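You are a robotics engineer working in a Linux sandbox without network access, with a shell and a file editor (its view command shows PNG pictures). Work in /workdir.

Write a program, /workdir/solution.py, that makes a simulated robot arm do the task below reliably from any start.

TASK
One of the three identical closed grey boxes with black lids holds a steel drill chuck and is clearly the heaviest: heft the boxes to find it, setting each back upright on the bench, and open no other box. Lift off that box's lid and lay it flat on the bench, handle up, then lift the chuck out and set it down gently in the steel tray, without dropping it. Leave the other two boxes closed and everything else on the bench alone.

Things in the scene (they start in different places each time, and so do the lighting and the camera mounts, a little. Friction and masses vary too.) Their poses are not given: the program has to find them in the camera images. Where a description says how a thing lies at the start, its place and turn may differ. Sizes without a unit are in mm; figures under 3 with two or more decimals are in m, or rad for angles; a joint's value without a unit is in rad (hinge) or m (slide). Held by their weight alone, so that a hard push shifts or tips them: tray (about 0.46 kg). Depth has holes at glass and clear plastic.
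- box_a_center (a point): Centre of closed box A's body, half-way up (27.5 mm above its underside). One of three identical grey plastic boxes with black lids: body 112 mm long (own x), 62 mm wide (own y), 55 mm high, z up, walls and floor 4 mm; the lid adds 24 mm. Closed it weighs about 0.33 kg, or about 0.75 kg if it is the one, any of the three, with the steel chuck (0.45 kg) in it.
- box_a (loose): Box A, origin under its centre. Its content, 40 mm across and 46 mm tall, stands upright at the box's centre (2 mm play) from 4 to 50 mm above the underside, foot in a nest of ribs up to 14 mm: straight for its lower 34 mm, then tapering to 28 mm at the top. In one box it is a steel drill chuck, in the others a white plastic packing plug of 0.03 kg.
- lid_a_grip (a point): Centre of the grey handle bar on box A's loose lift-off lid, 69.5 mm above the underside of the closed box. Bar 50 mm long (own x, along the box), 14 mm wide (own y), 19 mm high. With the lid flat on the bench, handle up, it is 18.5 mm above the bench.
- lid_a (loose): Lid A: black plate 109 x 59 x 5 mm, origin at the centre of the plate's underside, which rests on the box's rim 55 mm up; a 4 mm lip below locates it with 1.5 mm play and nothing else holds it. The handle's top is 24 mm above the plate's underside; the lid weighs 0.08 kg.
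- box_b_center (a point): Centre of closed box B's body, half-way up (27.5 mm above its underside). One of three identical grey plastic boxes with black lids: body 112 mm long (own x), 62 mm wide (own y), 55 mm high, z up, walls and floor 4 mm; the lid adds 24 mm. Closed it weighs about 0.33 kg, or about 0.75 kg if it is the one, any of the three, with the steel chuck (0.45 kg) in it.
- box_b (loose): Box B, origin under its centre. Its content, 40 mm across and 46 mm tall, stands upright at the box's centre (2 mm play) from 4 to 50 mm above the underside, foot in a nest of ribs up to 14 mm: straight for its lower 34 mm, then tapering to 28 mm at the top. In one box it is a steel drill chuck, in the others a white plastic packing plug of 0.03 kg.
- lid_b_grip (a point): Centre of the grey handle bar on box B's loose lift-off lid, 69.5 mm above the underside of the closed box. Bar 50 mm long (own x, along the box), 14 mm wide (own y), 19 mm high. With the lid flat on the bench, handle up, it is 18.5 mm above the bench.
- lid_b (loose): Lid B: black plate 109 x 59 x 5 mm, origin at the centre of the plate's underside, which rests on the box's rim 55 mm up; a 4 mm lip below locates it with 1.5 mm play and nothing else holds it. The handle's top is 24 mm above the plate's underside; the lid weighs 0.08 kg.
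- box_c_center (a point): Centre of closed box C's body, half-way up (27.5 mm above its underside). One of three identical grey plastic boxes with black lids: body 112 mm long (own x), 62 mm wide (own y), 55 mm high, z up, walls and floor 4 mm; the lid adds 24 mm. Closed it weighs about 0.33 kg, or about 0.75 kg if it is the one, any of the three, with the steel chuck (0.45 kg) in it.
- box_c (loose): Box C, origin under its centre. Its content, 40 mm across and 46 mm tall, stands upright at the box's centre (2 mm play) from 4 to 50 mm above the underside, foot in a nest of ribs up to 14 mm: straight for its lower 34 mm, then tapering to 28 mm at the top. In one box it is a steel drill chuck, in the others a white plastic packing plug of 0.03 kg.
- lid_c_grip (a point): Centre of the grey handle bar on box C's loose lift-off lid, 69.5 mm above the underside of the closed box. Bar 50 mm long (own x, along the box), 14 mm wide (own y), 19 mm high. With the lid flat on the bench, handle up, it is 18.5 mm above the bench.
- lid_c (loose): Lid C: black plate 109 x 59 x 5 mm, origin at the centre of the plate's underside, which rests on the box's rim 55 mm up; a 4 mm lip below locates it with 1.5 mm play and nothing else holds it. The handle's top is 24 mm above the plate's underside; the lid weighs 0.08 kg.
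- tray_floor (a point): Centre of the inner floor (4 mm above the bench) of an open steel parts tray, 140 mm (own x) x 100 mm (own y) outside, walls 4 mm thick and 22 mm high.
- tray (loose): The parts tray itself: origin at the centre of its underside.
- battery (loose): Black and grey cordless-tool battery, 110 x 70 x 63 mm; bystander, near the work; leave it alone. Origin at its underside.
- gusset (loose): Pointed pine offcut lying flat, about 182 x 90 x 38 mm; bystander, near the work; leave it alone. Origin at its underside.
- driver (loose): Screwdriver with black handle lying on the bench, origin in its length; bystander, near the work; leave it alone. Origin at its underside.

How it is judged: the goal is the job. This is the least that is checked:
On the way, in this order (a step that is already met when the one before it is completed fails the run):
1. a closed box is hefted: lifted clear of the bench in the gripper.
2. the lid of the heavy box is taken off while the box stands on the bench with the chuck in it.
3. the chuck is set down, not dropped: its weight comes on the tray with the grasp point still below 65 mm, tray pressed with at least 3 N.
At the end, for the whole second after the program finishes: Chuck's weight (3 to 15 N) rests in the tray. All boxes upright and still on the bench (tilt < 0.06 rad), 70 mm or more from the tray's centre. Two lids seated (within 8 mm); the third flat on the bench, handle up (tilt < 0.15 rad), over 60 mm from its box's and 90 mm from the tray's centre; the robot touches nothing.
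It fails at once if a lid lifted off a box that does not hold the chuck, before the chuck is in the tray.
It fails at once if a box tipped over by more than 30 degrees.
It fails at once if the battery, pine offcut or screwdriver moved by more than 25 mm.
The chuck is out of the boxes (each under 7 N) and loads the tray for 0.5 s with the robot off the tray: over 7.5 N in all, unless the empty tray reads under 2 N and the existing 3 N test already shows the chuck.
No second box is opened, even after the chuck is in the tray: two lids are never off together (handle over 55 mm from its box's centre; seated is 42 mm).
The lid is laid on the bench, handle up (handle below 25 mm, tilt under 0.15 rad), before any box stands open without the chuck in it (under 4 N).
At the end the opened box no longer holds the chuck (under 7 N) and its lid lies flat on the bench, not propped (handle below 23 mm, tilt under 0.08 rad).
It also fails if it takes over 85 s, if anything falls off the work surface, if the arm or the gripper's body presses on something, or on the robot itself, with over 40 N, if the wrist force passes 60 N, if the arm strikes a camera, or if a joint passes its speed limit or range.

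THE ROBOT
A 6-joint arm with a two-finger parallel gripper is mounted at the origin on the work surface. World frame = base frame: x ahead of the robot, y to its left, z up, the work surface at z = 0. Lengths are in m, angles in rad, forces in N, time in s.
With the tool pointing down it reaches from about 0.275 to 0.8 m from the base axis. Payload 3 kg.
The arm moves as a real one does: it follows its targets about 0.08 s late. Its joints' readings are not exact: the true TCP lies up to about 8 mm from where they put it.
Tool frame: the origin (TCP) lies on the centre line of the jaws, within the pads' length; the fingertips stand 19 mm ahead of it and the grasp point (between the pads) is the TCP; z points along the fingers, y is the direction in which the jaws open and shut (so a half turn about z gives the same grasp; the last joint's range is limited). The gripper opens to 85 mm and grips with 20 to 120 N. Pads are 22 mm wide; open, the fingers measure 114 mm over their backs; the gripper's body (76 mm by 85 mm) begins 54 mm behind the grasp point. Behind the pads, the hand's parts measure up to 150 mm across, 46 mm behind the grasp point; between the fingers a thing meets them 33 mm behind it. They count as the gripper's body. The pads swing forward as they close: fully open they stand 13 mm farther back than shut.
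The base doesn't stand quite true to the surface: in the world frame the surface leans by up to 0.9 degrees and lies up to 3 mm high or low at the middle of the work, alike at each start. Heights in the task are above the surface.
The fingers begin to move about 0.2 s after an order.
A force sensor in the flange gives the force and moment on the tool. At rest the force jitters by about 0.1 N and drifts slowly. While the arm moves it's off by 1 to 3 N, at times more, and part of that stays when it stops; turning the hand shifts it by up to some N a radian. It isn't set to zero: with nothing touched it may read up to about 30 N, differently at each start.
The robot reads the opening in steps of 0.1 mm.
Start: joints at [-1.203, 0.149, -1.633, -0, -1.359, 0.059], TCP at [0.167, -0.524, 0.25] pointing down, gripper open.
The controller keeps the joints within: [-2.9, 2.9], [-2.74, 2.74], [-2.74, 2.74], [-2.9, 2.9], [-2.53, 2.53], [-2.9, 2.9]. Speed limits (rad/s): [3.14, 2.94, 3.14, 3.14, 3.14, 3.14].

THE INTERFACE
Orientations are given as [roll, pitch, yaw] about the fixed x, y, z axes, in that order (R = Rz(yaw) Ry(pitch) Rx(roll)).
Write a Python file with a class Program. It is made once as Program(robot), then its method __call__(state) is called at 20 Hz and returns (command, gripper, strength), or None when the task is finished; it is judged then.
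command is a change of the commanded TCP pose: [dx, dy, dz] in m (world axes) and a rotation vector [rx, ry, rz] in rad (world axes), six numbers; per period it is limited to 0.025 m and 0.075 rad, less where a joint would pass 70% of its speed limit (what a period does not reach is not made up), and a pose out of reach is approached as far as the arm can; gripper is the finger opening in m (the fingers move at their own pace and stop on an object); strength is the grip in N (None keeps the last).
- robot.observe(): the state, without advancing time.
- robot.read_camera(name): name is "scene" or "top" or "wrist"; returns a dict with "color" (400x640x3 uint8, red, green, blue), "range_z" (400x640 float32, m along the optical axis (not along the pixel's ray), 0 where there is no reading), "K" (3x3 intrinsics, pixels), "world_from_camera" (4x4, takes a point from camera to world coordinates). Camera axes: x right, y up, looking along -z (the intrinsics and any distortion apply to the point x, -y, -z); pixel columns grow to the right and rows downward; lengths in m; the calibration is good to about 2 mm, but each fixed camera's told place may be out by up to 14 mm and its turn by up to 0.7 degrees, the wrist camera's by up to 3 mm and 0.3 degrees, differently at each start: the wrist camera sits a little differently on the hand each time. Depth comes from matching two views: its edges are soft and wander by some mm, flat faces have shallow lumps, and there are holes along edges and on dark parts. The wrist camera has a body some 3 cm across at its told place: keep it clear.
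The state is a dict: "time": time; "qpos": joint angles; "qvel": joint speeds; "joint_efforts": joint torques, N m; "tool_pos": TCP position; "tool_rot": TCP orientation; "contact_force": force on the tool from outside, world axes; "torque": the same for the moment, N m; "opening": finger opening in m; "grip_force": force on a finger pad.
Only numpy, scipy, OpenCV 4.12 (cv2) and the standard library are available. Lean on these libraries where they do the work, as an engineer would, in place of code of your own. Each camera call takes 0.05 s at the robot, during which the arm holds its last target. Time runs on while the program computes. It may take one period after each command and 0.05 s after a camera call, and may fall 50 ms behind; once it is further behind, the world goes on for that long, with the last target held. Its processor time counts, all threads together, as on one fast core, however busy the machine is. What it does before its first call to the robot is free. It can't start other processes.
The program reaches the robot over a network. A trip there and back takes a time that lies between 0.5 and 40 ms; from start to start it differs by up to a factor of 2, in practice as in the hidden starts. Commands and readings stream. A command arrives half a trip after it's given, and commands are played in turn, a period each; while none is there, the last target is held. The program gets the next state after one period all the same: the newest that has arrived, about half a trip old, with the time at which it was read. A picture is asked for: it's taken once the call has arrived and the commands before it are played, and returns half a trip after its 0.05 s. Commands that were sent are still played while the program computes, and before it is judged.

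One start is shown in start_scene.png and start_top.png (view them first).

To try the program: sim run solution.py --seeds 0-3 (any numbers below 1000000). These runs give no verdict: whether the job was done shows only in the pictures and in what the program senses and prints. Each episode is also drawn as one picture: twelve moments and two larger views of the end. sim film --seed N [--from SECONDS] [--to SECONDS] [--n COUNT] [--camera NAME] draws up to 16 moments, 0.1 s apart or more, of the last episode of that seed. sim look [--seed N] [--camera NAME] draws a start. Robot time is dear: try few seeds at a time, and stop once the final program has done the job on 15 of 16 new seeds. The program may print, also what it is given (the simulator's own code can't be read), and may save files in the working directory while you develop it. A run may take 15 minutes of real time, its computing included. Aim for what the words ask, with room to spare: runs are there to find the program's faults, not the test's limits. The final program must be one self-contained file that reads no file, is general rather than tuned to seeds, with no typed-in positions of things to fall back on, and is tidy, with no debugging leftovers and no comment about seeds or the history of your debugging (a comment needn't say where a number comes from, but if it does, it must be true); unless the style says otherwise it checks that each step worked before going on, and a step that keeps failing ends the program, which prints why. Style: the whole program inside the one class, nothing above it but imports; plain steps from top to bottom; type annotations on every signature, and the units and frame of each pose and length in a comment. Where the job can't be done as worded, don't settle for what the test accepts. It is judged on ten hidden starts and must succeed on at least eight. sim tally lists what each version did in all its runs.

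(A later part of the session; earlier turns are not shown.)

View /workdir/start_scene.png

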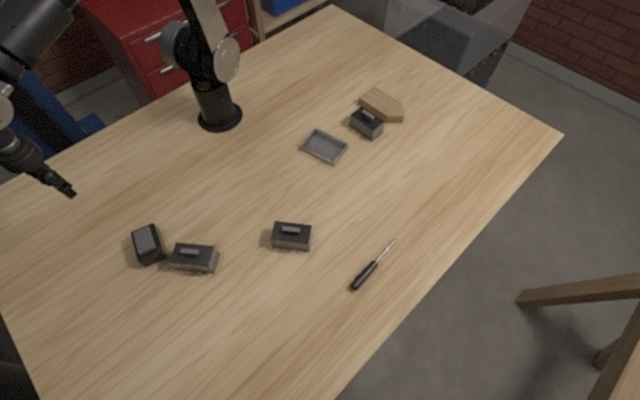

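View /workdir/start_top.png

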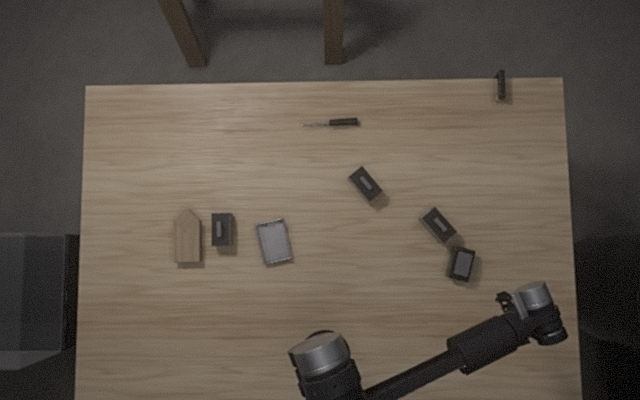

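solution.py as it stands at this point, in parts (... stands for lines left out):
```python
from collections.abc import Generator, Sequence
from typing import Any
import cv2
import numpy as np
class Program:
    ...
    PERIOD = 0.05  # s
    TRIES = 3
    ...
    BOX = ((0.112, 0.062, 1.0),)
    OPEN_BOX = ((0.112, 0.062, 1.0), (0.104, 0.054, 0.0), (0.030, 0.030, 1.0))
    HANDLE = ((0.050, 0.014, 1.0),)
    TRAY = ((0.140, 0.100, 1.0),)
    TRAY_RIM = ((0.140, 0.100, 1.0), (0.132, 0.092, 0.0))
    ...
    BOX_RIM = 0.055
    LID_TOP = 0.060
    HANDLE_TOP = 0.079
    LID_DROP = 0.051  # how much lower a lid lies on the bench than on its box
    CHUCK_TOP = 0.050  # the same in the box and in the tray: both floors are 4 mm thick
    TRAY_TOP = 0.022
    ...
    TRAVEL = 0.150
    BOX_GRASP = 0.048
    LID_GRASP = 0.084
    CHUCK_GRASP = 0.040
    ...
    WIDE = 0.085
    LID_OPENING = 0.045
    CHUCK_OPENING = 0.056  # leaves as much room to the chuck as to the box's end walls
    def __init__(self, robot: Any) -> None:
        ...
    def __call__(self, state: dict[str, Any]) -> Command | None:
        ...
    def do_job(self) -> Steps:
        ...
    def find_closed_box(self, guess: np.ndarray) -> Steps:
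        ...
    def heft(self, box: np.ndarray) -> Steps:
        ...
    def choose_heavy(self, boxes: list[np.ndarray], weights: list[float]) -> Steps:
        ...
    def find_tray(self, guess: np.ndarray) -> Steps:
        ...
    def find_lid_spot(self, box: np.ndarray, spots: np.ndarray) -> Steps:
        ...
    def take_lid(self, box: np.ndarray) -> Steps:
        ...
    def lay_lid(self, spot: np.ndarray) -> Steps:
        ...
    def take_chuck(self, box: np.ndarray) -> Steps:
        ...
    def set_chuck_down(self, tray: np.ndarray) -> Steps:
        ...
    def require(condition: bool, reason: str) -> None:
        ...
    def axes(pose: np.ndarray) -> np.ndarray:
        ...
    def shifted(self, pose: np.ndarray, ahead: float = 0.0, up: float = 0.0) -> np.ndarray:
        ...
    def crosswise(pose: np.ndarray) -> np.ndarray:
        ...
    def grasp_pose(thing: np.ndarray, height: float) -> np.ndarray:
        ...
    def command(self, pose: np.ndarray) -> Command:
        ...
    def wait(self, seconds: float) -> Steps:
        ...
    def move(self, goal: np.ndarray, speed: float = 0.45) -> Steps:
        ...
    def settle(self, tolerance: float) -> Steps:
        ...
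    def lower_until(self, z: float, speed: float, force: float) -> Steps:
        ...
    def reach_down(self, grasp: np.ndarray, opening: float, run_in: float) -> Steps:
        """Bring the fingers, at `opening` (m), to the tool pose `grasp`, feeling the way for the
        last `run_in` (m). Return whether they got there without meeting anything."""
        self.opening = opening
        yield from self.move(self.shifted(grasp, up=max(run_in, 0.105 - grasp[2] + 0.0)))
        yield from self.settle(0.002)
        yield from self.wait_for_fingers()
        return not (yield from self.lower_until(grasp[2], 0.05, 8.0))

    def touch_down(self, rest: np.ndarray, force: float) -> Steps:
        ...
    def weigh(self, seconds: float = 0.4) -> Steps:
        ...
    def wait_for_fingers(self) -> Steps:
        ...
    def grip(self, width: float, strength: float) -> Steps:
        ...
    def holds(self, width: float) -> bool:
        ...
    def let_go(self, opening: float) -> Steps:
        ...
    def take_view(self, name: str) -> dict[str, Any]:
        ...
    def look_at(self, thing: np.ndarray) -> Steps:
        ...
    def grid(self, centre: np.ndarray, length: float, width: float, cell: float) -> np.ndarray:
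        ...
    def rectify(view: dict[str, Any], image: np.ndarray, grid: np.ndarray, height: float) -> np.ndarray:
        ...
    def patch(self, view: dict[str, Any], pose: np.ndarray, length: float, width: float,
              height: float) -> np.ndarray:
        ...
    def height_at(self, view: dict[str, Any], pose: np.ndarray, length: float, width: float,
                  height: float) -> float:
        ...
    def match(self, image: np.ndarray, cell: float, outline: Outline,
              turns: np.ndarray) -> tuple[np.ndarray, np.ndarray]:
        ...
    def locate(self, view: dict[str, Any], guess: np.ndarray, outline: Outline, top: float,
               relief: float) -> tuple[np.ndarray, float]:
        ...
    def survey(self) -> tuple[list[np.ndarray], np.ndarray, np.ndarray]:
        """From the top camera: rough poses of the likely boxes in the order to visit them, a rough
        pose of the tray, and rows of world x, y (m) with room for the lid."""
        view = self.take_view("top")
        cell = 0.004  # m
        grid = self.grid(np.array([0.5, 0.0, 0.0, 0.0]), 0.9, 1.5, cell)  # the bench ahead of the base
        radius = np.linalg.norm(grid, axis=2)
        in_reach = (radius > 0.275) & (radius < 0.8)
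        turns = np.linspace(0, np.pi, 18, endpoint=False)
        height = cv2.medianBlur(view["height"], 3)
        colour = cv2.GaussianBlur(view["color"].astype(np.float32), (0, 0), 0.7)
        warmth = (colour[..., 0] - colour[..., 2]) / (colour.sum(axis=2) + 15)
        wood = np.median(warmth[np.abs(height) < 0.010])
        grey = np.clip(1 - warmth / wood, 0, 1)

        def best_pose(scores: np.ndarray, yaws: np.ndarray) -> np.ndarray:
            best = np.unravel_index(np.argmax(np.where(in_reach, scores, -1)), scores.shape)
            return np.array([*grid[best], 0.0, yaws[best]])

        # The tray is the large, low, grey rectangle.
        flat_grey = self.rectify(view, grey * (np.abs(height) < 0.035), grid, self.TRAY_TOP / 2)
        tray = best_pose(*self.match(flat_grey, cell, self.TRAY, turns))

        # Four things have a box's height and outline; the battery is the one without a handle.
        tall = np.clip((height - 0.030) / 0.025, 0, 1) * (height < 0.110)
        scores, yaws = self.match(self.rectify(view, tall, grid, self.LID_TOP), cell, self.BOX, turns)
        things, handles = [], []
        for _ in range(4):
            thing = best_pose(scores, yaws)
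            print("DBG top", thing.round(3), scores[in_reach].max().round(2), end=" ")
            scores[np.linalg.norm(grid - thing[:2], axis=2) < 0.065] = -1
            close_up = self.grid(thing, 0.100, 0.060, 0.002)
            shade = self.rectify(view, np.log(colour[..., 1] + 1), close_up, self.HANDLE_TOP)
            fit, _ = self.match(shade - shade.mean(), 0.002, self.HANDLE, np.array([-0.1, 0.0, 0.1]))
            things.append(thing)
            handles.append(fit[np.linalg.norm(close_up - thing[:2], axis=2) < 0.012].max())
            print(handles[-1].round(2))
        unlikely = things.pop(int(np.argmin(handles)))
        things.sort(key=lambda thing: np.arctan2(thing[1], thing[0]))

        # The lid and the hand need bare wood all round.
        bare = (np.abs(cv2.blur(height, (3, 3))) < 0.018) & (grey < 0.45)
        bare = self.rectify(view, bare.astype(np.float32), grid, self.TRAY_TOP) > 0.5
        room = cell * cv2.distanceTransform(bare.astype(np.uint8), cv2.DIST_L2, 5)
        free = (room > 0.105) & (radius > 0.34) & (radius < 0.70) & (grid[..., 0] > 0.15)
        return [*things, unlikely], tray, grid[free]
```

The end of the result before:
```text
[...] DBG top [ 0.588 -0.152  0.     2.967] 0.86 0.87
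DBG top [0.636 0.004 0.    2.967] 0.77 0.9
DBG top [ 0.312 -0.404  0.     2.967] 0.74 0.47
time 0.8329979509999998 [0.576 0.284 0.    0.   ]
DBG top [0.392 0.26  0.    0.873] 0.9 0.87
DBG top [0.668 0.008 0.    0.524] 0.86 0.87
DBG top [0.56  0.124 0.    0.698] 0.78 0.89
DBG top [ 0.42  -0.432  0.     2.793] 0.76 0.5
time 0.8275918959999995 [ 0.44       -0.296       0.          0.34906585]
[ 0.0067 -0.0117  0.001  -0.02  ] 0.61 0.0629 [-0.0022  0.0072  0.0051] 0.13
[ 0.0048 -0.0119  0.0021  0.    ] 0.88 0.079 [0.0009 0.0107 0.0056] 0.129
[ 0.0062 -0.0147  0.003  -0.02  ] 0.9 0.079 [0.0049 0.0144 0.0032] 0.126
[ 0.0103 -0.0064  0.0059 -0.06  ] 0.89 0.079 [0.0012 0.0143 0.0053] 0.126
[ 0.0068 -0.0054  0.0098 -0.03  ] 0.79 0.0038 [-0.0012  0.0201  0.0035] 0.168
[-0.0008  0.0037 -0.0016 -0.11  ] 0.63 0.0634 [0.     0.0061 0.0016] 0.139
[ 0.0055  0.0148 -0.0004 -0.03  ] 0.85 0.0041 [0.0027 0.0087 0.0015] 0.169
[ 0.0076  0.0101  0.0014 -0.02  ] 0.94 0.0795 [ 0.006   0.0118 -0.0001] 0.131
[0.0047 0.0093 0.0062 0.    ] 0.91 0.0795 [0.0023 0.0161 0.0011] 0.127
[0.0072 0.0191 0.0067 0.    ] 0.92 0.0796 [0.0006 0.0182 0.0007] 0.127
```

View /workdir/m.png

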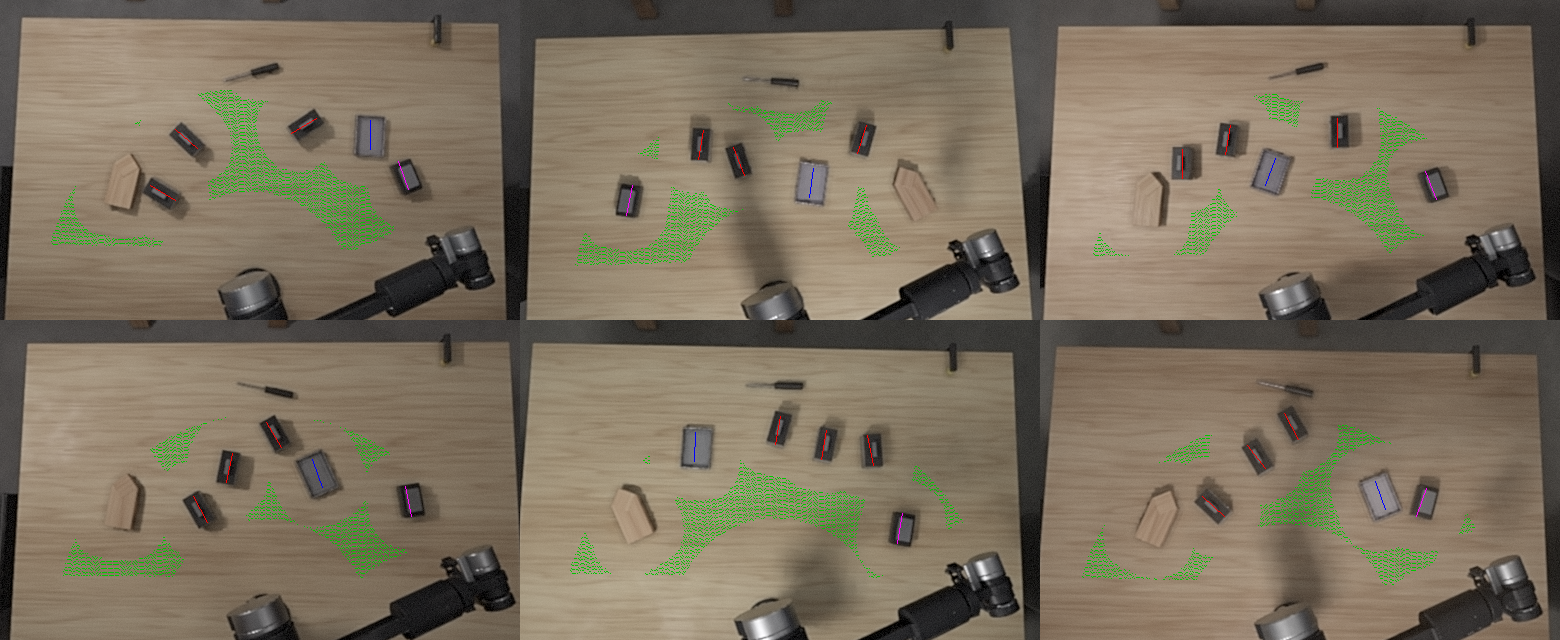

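```bash
cd /workdir; python3 - <<'E'
s=open('solution.py').read()
s=s.replace("up=max(run_in, 0.105 - grasp[2] + 0.0)","up=run_in")
s=s.replace("# Four things have a box's height and outline; the battery is the one without a handle.","# The battery and the offcut look much like boxes too, but have no handle.")
s=s.replace("for _ in range(4):\n            thing","for _ in range(5):\n            thing")
s=s.replace("""        unlikely = things.pop(int(np.argmin(handles)))
        things.sort(key=lambda thing: np.arctan2(thing[1], thing[0]))
""","""        things = [things[i] for i in np.argsort(handles)[::-1]]
        things[:3] = sorted(things[:3], key=lambda thing: np.arctan2(thing[1], thing[0]))
""").replace("return [*things, unlikely], tray","return things, tray")
open('solution.py','w').write(s)
E
cat > tail.txt <<'E'

import pickle
_P=Program
class _R:
    def __init__(s,r): s.r=r; s.v=[]
    def read_camera(s,n):
        c=s.r.read_camera(n); s.v.append(c); return c
class Program(_P):
    def __init__(s,r): s.rr=_R(r); super().__init__(s.rr); s.log=[]
    def __call__(s,st):
        o=super().__call__(st)
        s.log.append([st['time'],*st['tool_pos'],*s.tool,*st['contact_force'],st['opening'],st['grip_force'],*st['qpos']])
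        if o is None:
            n='/workdir/data/run_%d.pkl'%int(abs(s.rr.v[0]['world_from_camera'][0,3]*1e6)%100000); print(n)
            pickle.dump((np.array(s.log),s.rr.v),open(n,'wb'))
        return o
E
cat solution.py tail.txt > dev.py; sim run dev.py --seeds 3
```

```text
seed 3: ran (57.63 s, 1.32 s of it while the program computed)
  peaks (forces smoothed over 0.04 s; joint_speed as a share of its limit): {'wrist_N': 33.36, 'joint_speed': 0.54}
  printed:
    DBG top [0.332 0.304 0.    1.047] 0.86 0.87
    DBG top [0.516 0.228 0.    0.873] 0.85 0.88
    DBG top [ 0.568 -0.176  0.     2.094] 0.82 0.86
    DBG top [ 0.404 -0.516  0.     0.349] 0.73 0.45
    DBG top [0.392 0.424 0.    2.967] 0.5 0.08
    DBG box [ 5.7420e-01 -1.6660e-01  1.4000e-03  2.1544e+00] score 0.94 handle 0.0796
    DBG grip 0.0606 78.7 t 6.5
    DBG touch 0.5 t 9.3
    DBG box [ 5.7330e-01 -1.6710e-01  1.3000e-03  2.1544e+00] score 0.94 handle 0.0796
    Box at x 0.573, y -0.167 m weighs 7.5 N.
    DBG off [ 0. -1.] 3.1415926535897927
    DBG box [0.5214 0.2391 0.0062 0.8127] score 0.92 handle 0.0796
    DBG grip 0.0606 79.6 t 16.1
    DBG touch 0.3 t 18.9
    DBG box [0.5221 0.2384 0.0061 0.8127] score 0.93 handle 0.0795
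    Box at x 0.522, y 0.238 m weighs 3.1 N.
    DBG off [ 0. -1.] 2.220446049250313e-16
    DBG box [0.3381 0.3225 0.0067 1.0272] score 0.91 handle 0.0797
    DBG grip 0.0608 75.0 t 24.8
    DBG touch 0.2 t 27.6
    DBG box [0.339  0.322  0.0067 1.0272] score 0.94 handle 0.0796
    Box at x 0.339, y 0.322 m weighs 3.6 N.
    DBG off [-0. -1.] -2.220446049250313e-16
    DBG tray [ 5.429e-01 -3.900e-01 -4.000e-04 -6.000e-02] score 0.87
    DBG spot [ 0.652  -0.048   0.0031 -0.9872] 0.000
    DBG grip 0.0129 43.3 t 37.5
    DBG touch -0.1 t 41.4
    DBG lid [ 0.6514 -0.0472  0.0031 -0.9972] 0.97 handle 0.0282
    DBG open [ 0.5736 -0.1658  0.0014 -0.9872] score 0.79 [-1. -0.] 0.0
    DBG grip 0.0376 68.0 t 48.0
    The thing from the box weighs 5.0 N.
    DBG touch 0.3 t 54.8
    DBG chuck top 0.0502
    Done at 56.2 s: the chuck stands in the tray.
    /workdir/data/run_9135.pkl
seed 3 drawn, picture: /workdir/pics/film_9_3.png
1 run
```

View /workdir/pics/film_9_3.png

```bash
cd /workdir; cat > pl.py <<'E'
import pickle,sys,numpy as np
L,V=pickle.load(open(sys.argv[1],'rb'))
for a,b in zip(sys.argv[2::2],sys.argv[3::2]):
    print()
    for r in L[(L[:,0]>=float(a))&(L[:,0]<=float(b))]:
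        print(f"{r[0]:.2f} z {r[3]*1e3:.1f} cmd {r[6]*1e3:.1f} exy {(r[1]-r[4])*1e3:.1f} {(r[2]-r[5])*1e3:.1f} F",(r[8:11]-L[0,8:11]).round(1),f"op {r[11]*1e3:.1f} g {r[12]:.0f}")
E
python3 pl.py data/run_9135.pkl 4.4 10.4 37 38 40.6 42.2 47.4 48.8 54.2 55.4
```

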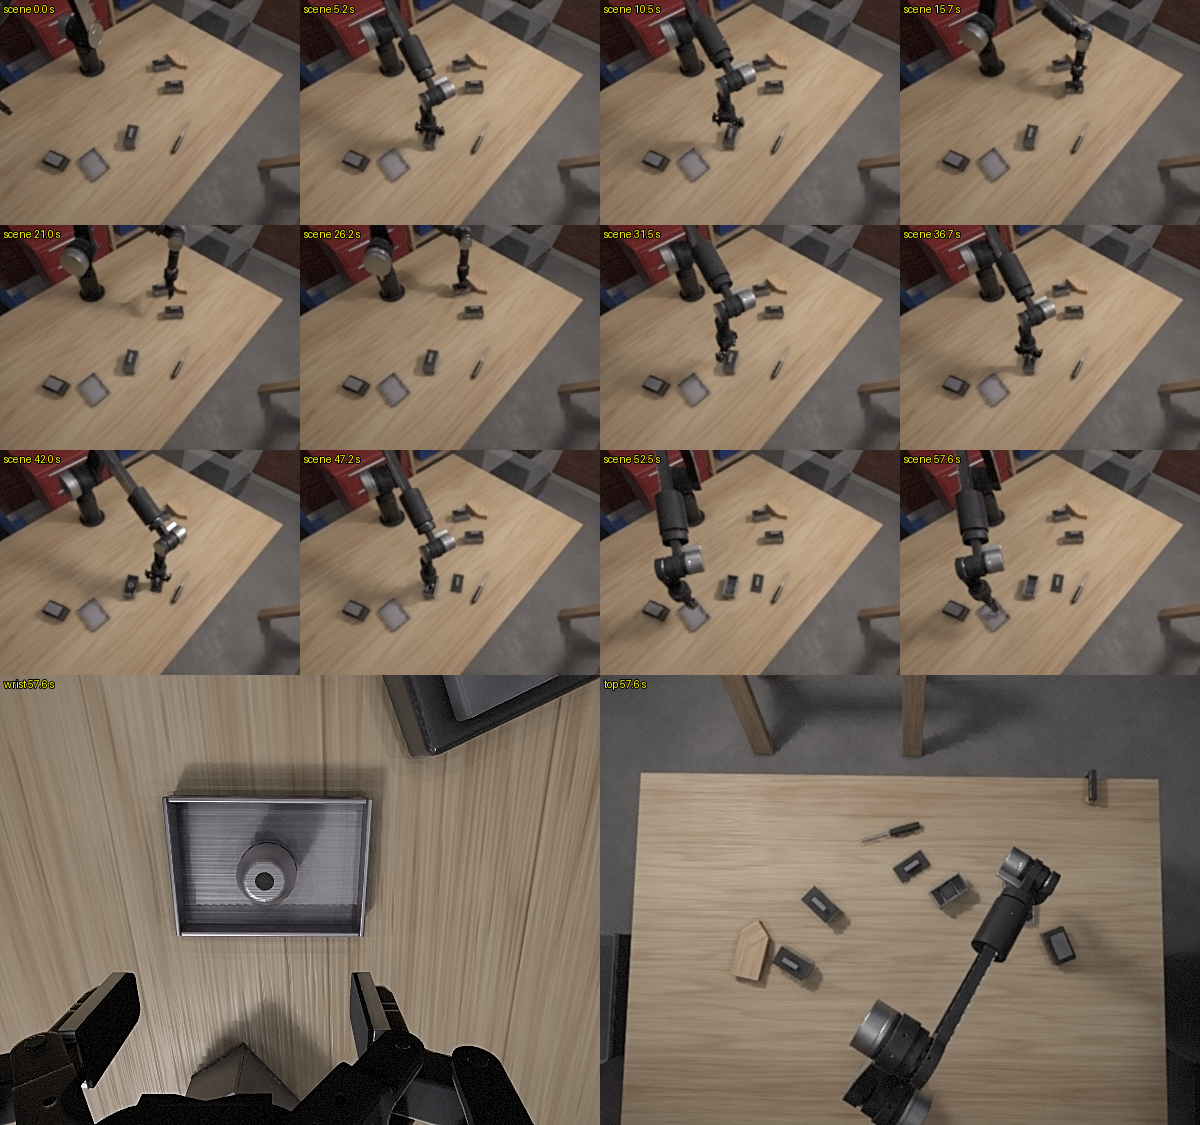

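```text

4.42 z 89.0 cmd 89.4 exy -0.2 -0.2 F [-1.   0.  -0.5] op 85.0 g 0
4.47 z 89.3 cmd 86.9 exy -0.2 -0.2 F [-1.   0.1 -0.4] op 85.0 g 0
4.52 z 89.5 cmd 84.4 exy -0.1 -0.2 F [-1.2  0.1 -0.6] op 85.0 g 0
4.57 z 89.5 cmd 81.9 exy -0.1 -0.2 F [-1.4  0.2 -0.3] op 85.0 g 0
4.62 z 89.5 cmd 79.4 exy 0.7 -0.4 F [-0.9  0.2 -0.6] op 85.0 g 0
4.67 z 89.5 cmd 76.9 exy 2.3 -0.7 F [-0.7  0.3 -0.6] op 85.0 g 0
4.72 z 88.9 cmd 74.4 exy 3.6 -1.1 F [-0.8  0.5 -0.1] op 85.0 g 0
4.77 z 87.1 cmd 71.9 exy 4.4 -1.2 F [-1.1  0.2 -0.2] op 85.0 g 0
4.82 z 84.4 cmd 69.4 exy 4.8 -1.3 F [-0.7  0.7  0.2] op 85.0 g 0
4.87 z 81.0 cmd 66.9 exy 4.7 -1.3 F [-0.2  0.6 -0.1] op 85.0 g 0
4.92 z 77.1 cmd 64.4 exy 3.8 -1.1 F [-0.4 -0.1 -0.8] op 85.0 g 0
4.97 z 73.2 cmd 61.9 exy 2.8 -0.9 F [-0.7  0.1 -0.8] op 85.0 g 0
5.02 z 69.6 cmd 59.4 exy 1.9 -0.7 F [ 0.2 -0.1 -0.6] op 85.0 g 0
5.07 z 66.3 cmd 56.9 exy 1.3 -0.5 F [ 0.8 -0.6  0.1] op 85.0 g 0
5.12 z 63.4 cmd 54.4 exy 1.0 -0.5 F [ 0.3 -0.4 -0.1] op 85.0 g 0
5.17 z 60.6 cmd 51.9 exy 0.8 -0.4 F [-0.1  0.  -0.8] op 85.0 g 0
5.22 z 57.9 cmd 49.4 exy 0.6 -0.4 F [-0.5 -0.3 -0.4] op 85.0 g 0
5.27 z 55.3 cmd 49.4 exy 0.5 -0.3 F [ 0.  -0.1 -0.8] op 85.0 g 0
5.32 z 52.7 cmd 49.4 exy 0.4 -0.3 F [ 0.1 -0.6  0.5] op 85.0 g 0
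5.37 z 50.4 cmd 49.4 exy 0.2 -0.3 F [ 0.1 -0.1 -0.3] op 85.0 g 0
5.42 z 49.3 cmd 49.4 exy -0.1 -0.2 F [-0.3 -0.3 -0.5] op 85.0 g 0
5.47 z 49.2 cmd 49.4 exy -0.1 -0.2 F [-0.1 -0.1  0. ] op 85.0 g 0
5.52 z 49.2 cmd 49.4 exy -0.1 -0.2 F [-0.1  0.2 -0. ] op 85.0 g 0
5.57 z 49.2 cmd 49.4 exy -0.1 -0.2 F [-0.1 -0.2 -0.2] op 85.0 g 0
5.62 z 49.2 cmd 49.4 exy -0.1 -0.2 F [ 0.  -0.2 -0.4] op 85.0 g 0
5.67 z 49.2 cmd 49.4 exy -0.2 -0.2 F [-0.2 -0.3  0.1] op 85.0 g 0
5.72 z 49.2 cmd 49.4 exy -0.2 -0.2 F [-0.1 -0.3 -0.1] op 85.0 g 0
5.77 z 49.2 cmd 49.4 exy -0.1 -0.2 F [-0.2  0.   0. ] op 85.0 g 0
5.82 z 49.2 cmd 49.4 exy -0.1 -0.2 F [ 0.2 -0.2 -0.1] op 85.0 g 0
5.87 z 49.2 cmd 49.4 exy -0.1 -0.2 F [ 0.2 -0.1 -0.2] op 85.0 g 0
5.92 z 49.2 cmd 49.4 exy -0.2 -0.2 F [ 0.1 -0.3 -0.2] op 85.0 g 0
5.97 z 49.2 cmd 49.4 exy -0.2 -0.2 F [ 0.1  0.1 -0.1] op 85.0 g 0
6.02 z 49.2 cmd 49.4 exy -0.1 -0.2 F [ 0.1  0.1 -0.4] op 85.0 g 0
6.07 z 49.2 cmd 49.4 exy -0.1 -0.2 F [-0.3 -0.1 -0.3] op 85.0 g 0
6.12 z 49.2 cmd 49.4 exy -0.2 -0.2 F [-0.1 -0.3 -0.3] op 82.7 g 0
6.17 z 49.2 cmd 49.4 exy -0.1 -0.2 F [ 0.   0.1 -0.1] op 76.1 g 0
6.22 z 49.2 cmd 49.4 exy -0.1 -0.2 F [-0.2 -0.3  0.1] op 69.4 g 0
6.27 z 49.3 cmd 49.4 exy 0.1 -0.1 F [4.7 3.5 5.2] op 62.2 g 2
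6.32 z 49.7 cmd 49.4 exy 0.3 -0.3 F [ 1.   0.7 34.8] op 60.8 g 79
6.37 z 49.7 cmd 49.4 exy 0.3 -0.3 F [ 1.4  0.7 33.1] op 60.6 g 79
6.42 z 49.8 cmd 49.4 exy 0.3 -0.3 F [ 1.5  1.  32.9] op 60.6 g 79
6.47 z 49.8 cmd 50.1 exy 0.3 -0.3 F [ 1.5  1.1 33.1] op 60.6 g 79
6.52 z 49.7 cmd 52.0 exy 0.3 -0.3 F [ 1.3  0.8 33.3] op 60.6 g 79
6.57 z 49.7 cmd 54.9 exy 0.3 -0.3 F [ 1.5  1.1 33.3] op 60.6 g 79
6.62 z 49.8 cmd 58.5 exy 0.2 -0.3 F [ 4.1 -0.6 15.8] op 60.6 g 77
6.67 z 49.9 cmd 62.3 exy 0.1 -0.2 F [ 0.7 -0.2 -7.3] op 60.6 g 77
6.72 z 50.8 cmd 65.9 exy -0.5 -0.1 F [ 0.5  0.1 -8.7] op 60.6 g 77
6.77 z 53.1 cmd 68.8 exy -2.0 0.3 F [ 0.3  0.6 -8.5] op 60.6 g 77
6.82 z 56.6 cmd 70.7 exy -3.3 0.6 F [-0.7 -0.2 -8.2] op 60.6 g 77
6.87 z 60.5 cmd 71.4 exy -4.0 0.7 F [-0.4  0.  -8.2] op 60.6 g 77
6.92 z 64.3 cmd 71.0 exy -4.0 0.7 F [-0.3 -0.  -7.8] op 60.6 g 77
6.97 z 67.6 cmd 69.9 exy -3.1 0.5 F [-0.5  0.6 -7.4] op 60.6 g 77
7.02 z 69.8 cmd 68.3 exy -1.9 0.2 F [-0.2 -0.4 -6.6] op 60.6 g 77
7.07 z 70.6 cmd 66.4 exy -1.1 0.1 F [-0.2 -0.5 -7.6] op 60.6 g 77
7.12 z 70.7 cmd 64.5 exy -1.0 0.0 F [-0.4 -0.1 -8. ] op 60.6 g 77
7.17 z 70.7 cmd 62.9 exy -1.0 0.0 F [-0.3 -0.5 -7.7] op 60.6 g 77
7.22 z 70.6 cmd 61.8 exy -0.7 -0.0 F [-0.4 -0.4 -7.4] op 60.6 g 77
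7.27 z 69.7 cmd 61.4 exy 0.3 -0.3 F [-0.6 -0.3 -7.2] op 60.6 g 77
7.32 z 68.0 cmd 61.4 exy 1.1 -0.5 F [-0.7 -0.1 -7.8] op 60.6 g 77
7.37 z 66.2 cmd 61.4 exy 1.3 -0.5 F [-0.2  0.  -7.7] op 60.6 g 77
7.42 z 64.8 cmd 61.4 exy 1.1 -0.5 F [-0.7  0.3 -8.1] op 60.6 g 77
7.47 z 64.0 cmd 61.4 exy 0.8 -0.4 F [-0.6  0.2 -7.9] op 60.6 g 77
7.52 z 63.6 cmd 61.4 exy 0.8 -0.4 F [-0.4 -0.  -8.1] op 60.6 g 77
7.57 z 63.3 cmd 61.4 exy 0.8 -0.4 F [-0.3 -0.1 -7.9] op 60.6 g 77
7.62 z 63.2 cmd 61.4 exy 0.9 -0.4 F [-0.3 -0.2 -7.5] op 60.6 g 77
7.67 z 63.1 cmd 61.4 exy 0.9 -0.4 F [-0.3 -0.  -7.4] op 60.6 g 77
7.72 z 63.0 cmd 61.4 exy 0.9 -0.4 F [-0.5 -0.3 -7.5] op 60.6 g 77
7.77 z 62.9 cmd 61.4 exy 0.9 -0.4 F [-0.2 -0.  -7.5] op 60.6 g 77
7.82 z 62.8 cmd 61.4 exy 0.9 -0.4 F [-0.2 -0.1 -7.3] op 60.6 g 77
7.87 z 62.8 cmd 60.4 exy 0.9 -0.4 F [-0.2 -0.2 -7.5] op 60.6 g 77
7.92 z 62.7 cmd 58.4 exy 0.9 -0.4 F [-0.4 -0.2 -7.5] op 60.6 g 77
7.97 z 62.6 cmd 57.4 exy 0.9 -0.4 F [-0.2  0.1 -7.1] op 60.6 g 77
8.02 z 61.9 cmd 57.4 exy 1.2 -0.5 F [-0.7 -0.1 -6.4] op 60.6 g 77
8.07 z 60.7 cmd 57.4 exy 1.6 -0.6 F [-0.1 -0.1 -7.2] op 60.6 g 77
8.12 z 59.6 cmd 57.4 exy 1.9 -0.6 F [-0.2 -0.7 -7.5] op 60.6 g 77
8.17 z 58.9 cmd 57.4 exy 1.7 -0.6 F [-0.  -0.3 -7.7] op 60.6 g 77
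8.22 z 58.5 cmd 57.4 exy 1.3 -0.5 F [-0.6 -0.2 -7.8] op 60.6 g 77
8.27 z 58.2 cmd 57.4 exy 0.9 -0.4 F [-0.3 -0.1 -7.5] op 60.6 g 77
8.32 z 58.0 cmd 57.4 exy 0.6 -0.3 F [-0.5 -0.5 -7.6] op 60.6 g 77
8.37 z 57.8 cmd 57.4 exy 0.4 -0.3 F [-0.4 -0.4 -7.4] op 60.6 g 77
8.42 z 57.7 cmd 56.8 exy 0.3 -0.3 F [-0.3 -0.4 -7.7] op 60.6 g 77
8.47 z 57.7 cmd 56.2 exy 0.3 -0.3 F [-0.3 -0.3 -7.5] op 60.6 g 77
8.52 z 57.6 cmd 55.6 exy 0.2 -0.2 F [-0.  -0.1 -7.5] op 60.6 g 77
8.57 z 57.5 cmd 55.0 exy 0.1 -0.2 F [-0.1 -0.1 -7.8] op 60.6 g 77
8.62 z 57.4 cmd 54.4 exy 0.1 -0.2 F [-0.7  0.3 -7.5] op 60.6 g 77
8.67 z 56.9 cmd 53.8 exy 0.3 -0.3 F [-0.1 -0.  -7.1] op 60.6 g 77
8.72 z 56.2 cmd 53.2 exy 0.4 -0.3 F [-0.6  0.2 -7.5] op 60.6 g 77
8.77 z 55.3 cmd 52.6 exy 0.2 -0.3 F [-0.5  0.4 -7.5] op 60.6 g 77
8.82 z 54.5 cmd 52.0 exy 0.1 -0.2 F [-0.2  0.1 -7.7] op 60.6 g 77
8.87 z 53.8 cmd 51.4 exy 0.0 -0.2 F [-0.6  0.1 -7.9] op 60.6 g 77
8.92 z 53.1 cmd 50.8 exy 0.0 -0.2 F [-0.5  0.1 -7.5] op 60.6 g 77
8.97 z 52.5 cmd 50.2 exy 0.0 -0.2 F [ 0.1  0.  -7.7] op 60.6 g 77
9.02 z 51.9 cmd 49.6 exy 0.1 -0.2 F [-0.   0.  -7.5] op 60.6 g 77
9.07 z 51.3 cmd 49.0 exy 0.1 -0.2 F [-0.1  0.6 -7.5] op 60.6 g 77
9.12 z 50.7 cmd 48.4 exy 0.1 -0.2 F [-0.   0.  -7.6] op 60.6 g 77
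9.17 z 50.1 cmd 47.8 exy 0.1 -0.2 F [-0.4  0.1 -7.1] op 60.6 g 77
9.22 z 49.8 cmd 49.8 exy 0.1 -0.2 F [-4.3  2.4 11.9] op 60.6 g 79
9.27 z 49.8 cmd 49.8 exy 0.1 -0.2 F [-4.4  2.2 13.5] op 60.6 g 80
9.32 z 49.8 cmd 49.8 exy 0.1 -0.2 F [-4.3  2.1 13.4] op 60.6 g 80
9.37 z 49.8 cmd 49.8 exy 0.1 -0.2 F [-4.5  2.3 13.6] op 60.6 g 80
9.42 z 49.8 cmd 49.8 exy 0.1 -0.2 F [-4.5  2.3 13.5] op 60.6 g 80
9.47 z 49.8 cmd 49.8 exy 0.1 -0.2 F [-4.4  2.3 13.6] op 60.6 g 80
9.52 z 49.5 cmd 49.8 exy -0.1 -0.2 F [-2.8  0.4 -2.7] op 63.1 g 0
9.57 z 49.6 cmd 49.8 exy -0.0 -0.2 F [-1.   0.  -1.4] op 70.0 g 0
9.62 z 49.6 cmd 49.8 exy 0.0 -0.2 F [-0.9  0.  -1. ] op 76.8 g 0
9.67 z 49.7 cmd 51.3 exy 0.0 -0.2 F [-0.5  0.2 -0.6] op 83.1 g 0
9.72 z 49.7 cmd 55.6 exy 0.1 -0.2 F [-0.4  0.2 -0.3] op 85.0 g 0
9.77 z 49.7 cmd 62.2 exy 0.1 -0.2 F [-0.2  0.1 -0. ] op 85.0 g 0
9.82 z 49.7 cmd 70.6 exy 0.0 -0.2 F [ 0.4 -0.1 -0.7] op 85.0 g 0
9.87 z 51.1 cmd 79.8 exy -1.0 0.0 F [ 0.   0.1 -1.6] op 85.0 g 0
9.92 z 55.4 cmd 89.1 exy -3.3 0.5 F [-0.1  0.  -1.6] op 85.0 g 0
9.97 z 63.0 cmd 97.5 exy -5.0 0.9 F [-0.9 -1.  -2.9] op 85.0 g 0
10.02 z 73.1 cmd 104.1 exy -4.8 0.9 F [-0.8  0.8 -1.9] op 85.0 g 0
10.07 z 83.7 cmd 108.4 exy -3.7 0.6 F [-0.1  0.9 -1.1] op 85.0 g 0
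10.12 z 93.3 cmd 109.8 exy -2.7 0.4 F [-1.   0.2 -0.6] op 85.0 g 0
10.17 z 101.3 cmd 111.1 exy -1.7 -0.3 F [-0.4  0.3 -0.4] op 85.0 g 0
10.22 z 106.9 cmd 114.7 exy 0.1 -1.9 F [-0.4 -0.4 -0.1] op 85.0 g 0
10.27 z 109.8 cmd 120.2 exy 2.1 -4.3 F [ 0.1 -0.9 -0.3] op 85.0 g 0
10.32 z 111.4 cmd 127.0 exy 3.6 -7.0 F [-0.5 -0.5 -1.9] op 85.0 g 0
10.37 z 114.3 cmd 134.2 exy 4.7 -9.7 F [-1.3  0.3 -2.6] op 85.0 g 0

37.01 z 85.2 cmd 85.3 exy -0.3 -0.7 F [-0.4 -0.2  0.1] op 45.0 g 0
37.06 z 85.2 cmd 85.3 exy -0.3 -0.7 F [-0.2 -0.1 -0. ] op 45.0 g 0
37.11 z 85.2 cmd 85.3 exy -0.3 -0.7 F [-0.2 -0.4 -0.2] op 42.6 g 0
37.16 z 85.2 cmd 85.3 exy -0.3 -0.7 F [-0.3 -0.1 -0.2] op 35.4 g 0
37.21 z 85.2 cmd 85.3 exy -0.3 -0.7 F [-0.4 -0.1 -0.2] op 27.9 g 0
37.26 z 85.2 cmd 85.3 exy -0.3 -0.7 F [-0.1 -0.  -0.2] op 20.4 g 0
37.31 z 85.2 cmd 85.3 exy -0.3 -0.7 F [-1.1  2.3 15.8] op 13.2 g 29
37.36 z 85.3 cmd 85.3 exy -0.2 -0.7 F [ 1.1 -0.5  9.9] op 12.9 g 43
37.41 z 85.3 cmd 85.3 exy -0.2 -0.7 F [0.8 0.1 9.2] op 12.9 g 43
37.46 z 85.3 cmd 85.6 exy -0.2 -0.7 F [ 0.7 -0.2  9.2] op 12.9 g 43
37.51 z 85.3 cmd 86.5 exy -0.2 -0.7 F [ 0.8 -0.1  9. ] op 12.9 g 43
37.56 z 85.3 cmd 87.8 exy -0.2 -0.7 F [ 0.9 -0.1  9. ] op 12.9 g 43
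37.61 z 85.3 cmd 89.5 exy -0.2 -0.7 F [ 0.7 -0.2  8.9] op 12.9 g 43
37.66 z 85.3 cmd 91.3 exy -0.2 -0.7 F [ 0.8 -0.3  9. ] op 12.9 g 43
37.71 z 85.3 cmd 93.2 exy -0.2 -0.7 F [ 0.7 -0.1  8.9] op 12.9 g 43
37.76 z 85.3 cmd 94.9 exy -0.2 -0.7 F [ 1.2 -0.3  3. ] op 12.9 g 43
37.81 z 85.8 cmd 96.2 exy -1.1 -0.5 F [-0.   0.  -0.8] op 12.9 g 42
37.86 z 87.0 cmd 97.1 exy -2.2 -0.3 F [ 2.2 -0.9 -2.2] op 12.9 g 42
37.91 z 88.8 cmd 97.3 exy -2.9 -0.1 F [ 1.3  0.1 -1.8] op 12.9 g 42
37.96 z 90.7 cmd 98.7 exy -3.3 0.0 F [-0.4  0.  -2.1] op 12.9 g 42

40.61 z 43.8 cmd 41.7 exy 0.0 0.2 F [-0.9 -0.4 -0.9] op 12.9 g 42
40.66 z 43.7 cmd 41.1 exy 0.4 0.4 F [-0.2 -0.1 -0.7] op 12.9 g 42
40.71 z 43.7 cmd 40.5 exy 0.8 0.5 F [-1.1  0.  -1. ] op 12.9 g 42
40.76 z 43.7 cmd 39.9 exy 1.0 0.5 F [-1.2  0.  -0.7] op 12.9 g 42
40.81 z 43.6 cmd 39.3 exy 1.1 0.5 F [-0.8  0.2 -0.3] op 12.9 g 42
40.86 z 42.7 cmd 38.7 exy 0.9 0.5 F [-0.7  0.5 -0. ] op 12.9 g 42
40.91 z 41.6 cmd 38.1 exy 0.5 0.5 F [-0.6  0.4 -0.7] op 12.9 g 42
40.96 z 40.5 cmd 37.5 exy 0.3 0.5 F [ 0.   0.1 -0.8] op 12.9 g 42
41.01 z 39.6 cmd 36.9 exy 0.1 0.5 F [-0.3 -0.1 -0.9] op 12.9 g 42
41.06 z 38.8 cmd 36.3 exy 0.1 0.5 F [-0.4 -0.1 -0.6] op 12.9 g 42
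41.11 z 38.1 cmd 35.7 exy 0.1 0.5 F [-0.4 -0.1 -0.4] op 12.9 g 42
41.16 z 37.5 cmd 35.1 exy 0.1 0.5 F [-0.2 -0.5 -0.7] op 12.9 g 42
41.21 z 36.8 cmd 34.5 exy 0.1 0.5 F [-0.  -0.1 -0.9] op 12.9 g 42
41.26 z 36.2 cmd 33.9 exy 0.1 0.5 F [-0.2 -0.3 -0.9] op 12.9 g 42
41.31 z 36.0 cmd 36.0 exy 0.1 0.5 F [-3.9 -0.3 16.5] op 12.9 g 44
41.36 z 36.0 cmd 36.0 exy 0.1 0.5 F [-3.9  0.2 17. ] op 12.9 g 44
41.41 z 36.0 cmd 36.0 exy 0.1 0.5 F [-3.9  0.3 16.9] op 12.9 g 44
41.46 z 36.0 cmd 36.0 exy 0.1 0.5 F [-4.1  0.1 17.3] op 12.9 g 44
41.51 z 36.0 cmd 36.0 exy 0.1 0.5 F [-4.2 -0.  17.1] op 12.9 g 44
41.56 z 36.0 cmd 36.0 exy 0.1 0.5 F [-4.1  0.1 17.1] op 12.9 g 44
41.61 z 35.8 cmd 36.0 exy -0.0 0.5 F [-0.6  0.  -0.6] op 15.3 g 0
41.66 z 35.8 cmd 36.0 exy -0.0 0.5 F [-0.5  0.2 -0. ] op 22.5 g 0
41.71 z 35.8 cmd 36.0 exy 0.0 0.5 F [-0.6 -0.3  0.1] op 29.9 g 0
41.76 z 35.8 cmd 36.0 exy 0.0 0.5 F [-0.5 -0.2  0.3] op 37.4 g 0
41.81 z 35.8 cmd 37.5 exy 0.0 0.5 F [-0.4 -0.1  0.1] op 44.2 g 0
41.86 z 35.8 cmd 41.7 exy -0.0 0.5 F [-0.4 -0.6  0.3] op 45.0 g 0
41.91 z 35.8 cmd 48.4 exy -0.0 0.5 F [-0.5 -0.1 -0. ] op 45.0 g 0
41.96 z 35.8 cmd 56.7 exy -0.0 0.5 F [-0.2 -0.1 -0. ] op 45.0 g 0
42.01 z 36.9 cmd 66.0 exy -0.9 0.5 F [ 0.2  0.4 -1.8] op 45.0 g 0
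42.06 z 41.0 cmd 75.3 exy -3.0 0.6 F [-0.5 -0.4 -1.3] op 45.0 g 0
42.11 z 48.3 cmd 83.7 exy -5.0 0.6 F [-0.9  0.7 -2.2] op 45.0 g 0
42.16 z 58.3 cmd 90.3 exy -5.3 0.6 F [-0.5  0.8 -1.6] op 45.0 g 0

47.43 z 41.0 cmd 41.4 exy -0.3 -0.3 F [-1.6 -0.2 -0.3] op 56.0 g 0
47.48 z 41.0 cmd 41.4 exy -0.3 -0.3 F [-1.5 -0.3  0.1] op 56.0 g 0
47.53 z 41.0 cmd 41.4 exy -0.3 -0.3 F [-1.5 -0.5 -0.1] op 56.0 g 0
47.58 z 41.0 cmd 41.4 exy -0.3 -0.3 F [-1.7  0.1 -0.1] op 56.0 g 0
47.63 z 41.0 cmd 41.4 exy -0.3 -0.3 F [-1.7 -0.5 -0.2] op 56.0 g 0
47.68 z 41.0 cmd 41.4 exy -0.3 -0.3 F [-1.5 -0.4  0.1] op 56.0 g 0
47.73 z 41.0 cmd 41.4 exy -0.3 -0.3 F [-1.5 -0.  -0. ] op 53.6 g 0
47.78 z 41.0 cmd 41.4 exy -0.3 -0.3 F [-1.5 -0.4 -0.1] op 46.5 g 0
47.83 z 41.1 cmd 41.4 exy -0.2 -0.4 F [ 4.6 -6.1 12.6] op 39.2 g 20
47.88 z 41.4 cmd 41.4 exy -0.1 -0.4 F [-3.8  0.9 29.6] op 37.6 g 68
47.93 z 41.4 cmd 41.4 exy -0.1 -0.4 F [-3.9 -0.7 30. ] op 37.6 g 68
47.98 z 41.4 cmd 41.4 exy -0.1 -0.4 F [-4.  -0.4 29.9] op 37.6 g 68
48.03 z 41.4 cmd 41.6 exy -0.1 -0.4 F [-3.9 -0.5 30.3] op 37.6 g 68
48.08 z 41.4 cmd 42.1 exy -0.1 -0.4 F [-3.8 -0.3 30.1] op 37.6 g 68
48.13 z 41.4 cmd 43.0 exy -0.1 -0.4 F [-4.1 -0.3 29.9] op 37.6 g 68
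48.18 z 41.4 cmd 44.3 exy -0.1 -0.4 F [-3.9 -0.2 29.7] op 37.6 g 68
48.23 z 41.4 cmd 45.8 exy -0.1 -0.4 F [-3.2 -1.  22.9] op 37.6 g 67
48.28 z 41.5 cmd 47.5 exy -0.1 -0.4 F [-2.9 -1.8  7.4] op 37.5 g 69
48.33 z 41.6 cmd 49.4 exy -0.1 -0.3 F [-1.3  0.  -4.1] op 37.5 g 70
48.38 z 42.1 cmd 51.4 exy -0.4 -0.3 F [-1.   0.3 -4.7] op 37.5 g 70
48.43 z 43.4 cmd 53.3 exy -1.3 -0.1 F [-1.3  0.2 -5. ] op 37.5 g 70
48.48 z 45.4 cmd 55.2 exy -2.0 0.1 F [-1.   0.3 -4.9] op 37.5 g 70
48.53 z 47.8 cmd 56.9 exy -2.3 0.2 F [-2.   0.2 -5.4] op 37.5 g 70
48.58 z 50.2 cmd 58.4 exy -2.5 0.2 F [-1.8 -0.1 -4.8] op 37.5 g 70
48.63 z 52.4 cmd 59.7 exy -2.7 0.3 F [-2.  -0.8 -4.5] op 37.5 g 70
48.68 z 54.5 cmd 60.6 exy -2.8 0.3 F [-2.2 -0.5 -5. ] op 37.5 g 70
48.73 z 56.7 cmd 61.2 exy -2.3 0.2 F [-2.4 -0.3 -4.6] op 37.5 g 70
48.78 z 58.7 cmd 61.4 exy -1.6 -0.0 F [-1.4 -0.1 -4.9] op 37.5 g 70

54.23 z 47.1 cmd 43.4 exy 0.9 -0.6 F [ 0.1 -0.7 -4.2] op 37.5 g 71
54.28 z 46.9 cmd 42.8 exy 1.0 -0.6 F [ 0.5 -0.7 -3.8] op 37.5 g 71
54.33 z 46.3 cmd 42.2 exy 0.8 -0.5 F [ 0.5  0.1 -3.8] op 37.5 g 71
54.38 z 45.3 cmd 41.6 exy 0.6 -0.3 F [ 0.6  0.1 -4. ] op 37.5 g 71
54.43 z 44.3 cmd 41.0 exy 0.4 -0.2 F [ 0.4 -0.1 -4.6] op 37.5 g 71
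54.48 z 43.3 cmd 40.4 exy 0.3 -0.1 F [ 0.2 -0.2 -3.8] op 37.5 g 71
54.53 z 42.4 cmd 39.8 exy 0.2 -0.1 F [ 0.1 -0.6 -4.5] op 37.5 g 71
54.58 z 41.7 cmd 39.2 exy 0.2 -0.1 F [ 0.1 -0.6 -3.7] op 37.5 g 71
54.63 z 41.0 cmd 38.6 exy 0.2 -0.1 F [ 0.1 -0.3 -4. ] op 37.5 g 71
54.68 z 40.4 cmd 38.0 exy 0.2 -0.1 F [ 0.1 -0.3 -4.1] op 37.5 g 71
54.73 z 39.9 cmd 39.9 exy 0.2 -0.1 F [-0.7 -1.   1.9] op 37.5 g 71
54.78 z 39.7 cmd 39.9 exy 0.3 -0.2 F [-1.8 -1.1 10.7] op 37.5 g 72
54.83 z 39.7 cmd 39.9 exy 0.3 -0.2 F [-1.8 -1.1 10.3] op 37.5 g 72
54.88 z 39.7 cmd 39.9 exy 0.3 -0.2 F [-2.1 -1.3 10.4] op 37.5 g 72
54.93 z 39.7 cmd 39.9 exy 0.3 -0.2 F [-1.9 -1.5 10.5] op 37.5 g 72
54.98 z 39.7 cmd 39.9 exy 0.3 -0.2 F [-2.1 -1.1 10.7] op 37.5 g 72
55.03 z 39.5 cmd 39.9 exy 0.2 -0.1 F [ 0.2  0.7 -3. ] op 40.0 g 5
55.08 z 39.5 cmd 39.9 exy 0.3 -0.1 F [-0.3 -0.  -0.5] op 47.0 g 0
55.13 z 39.6 cmd 41.3 exy 0.3 -0.2 F [ 0.5 -0.5  0.1] op 54.4 g 0
55.18 z 39.6 cmd 45.6 exy 0.3 -0.2 F [ 0.5 -0.3 -0.1] op 56.0 g 0
55.23 z 39.6 cmd 52.2 exy 0.3 -0.2 F [ 0.5 -0.5 -0. ] op 56.0 g 0
55.28 z 39.6 cmd 60.6 exy 0.3 -0.1 F [ 0.8 -0.8  0.1] op 56.0 g 0
55.33 z 40.6 cmd 69.9 exy -0.7 0.5 F [ 0.9 -1.  -0.7] op 56.0 g 0
55.38 z 44.8 cmd 79.1 exy -2.6 1.7 F [ 0.1 -0.1 -1.7] op 56.0 g 0
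```

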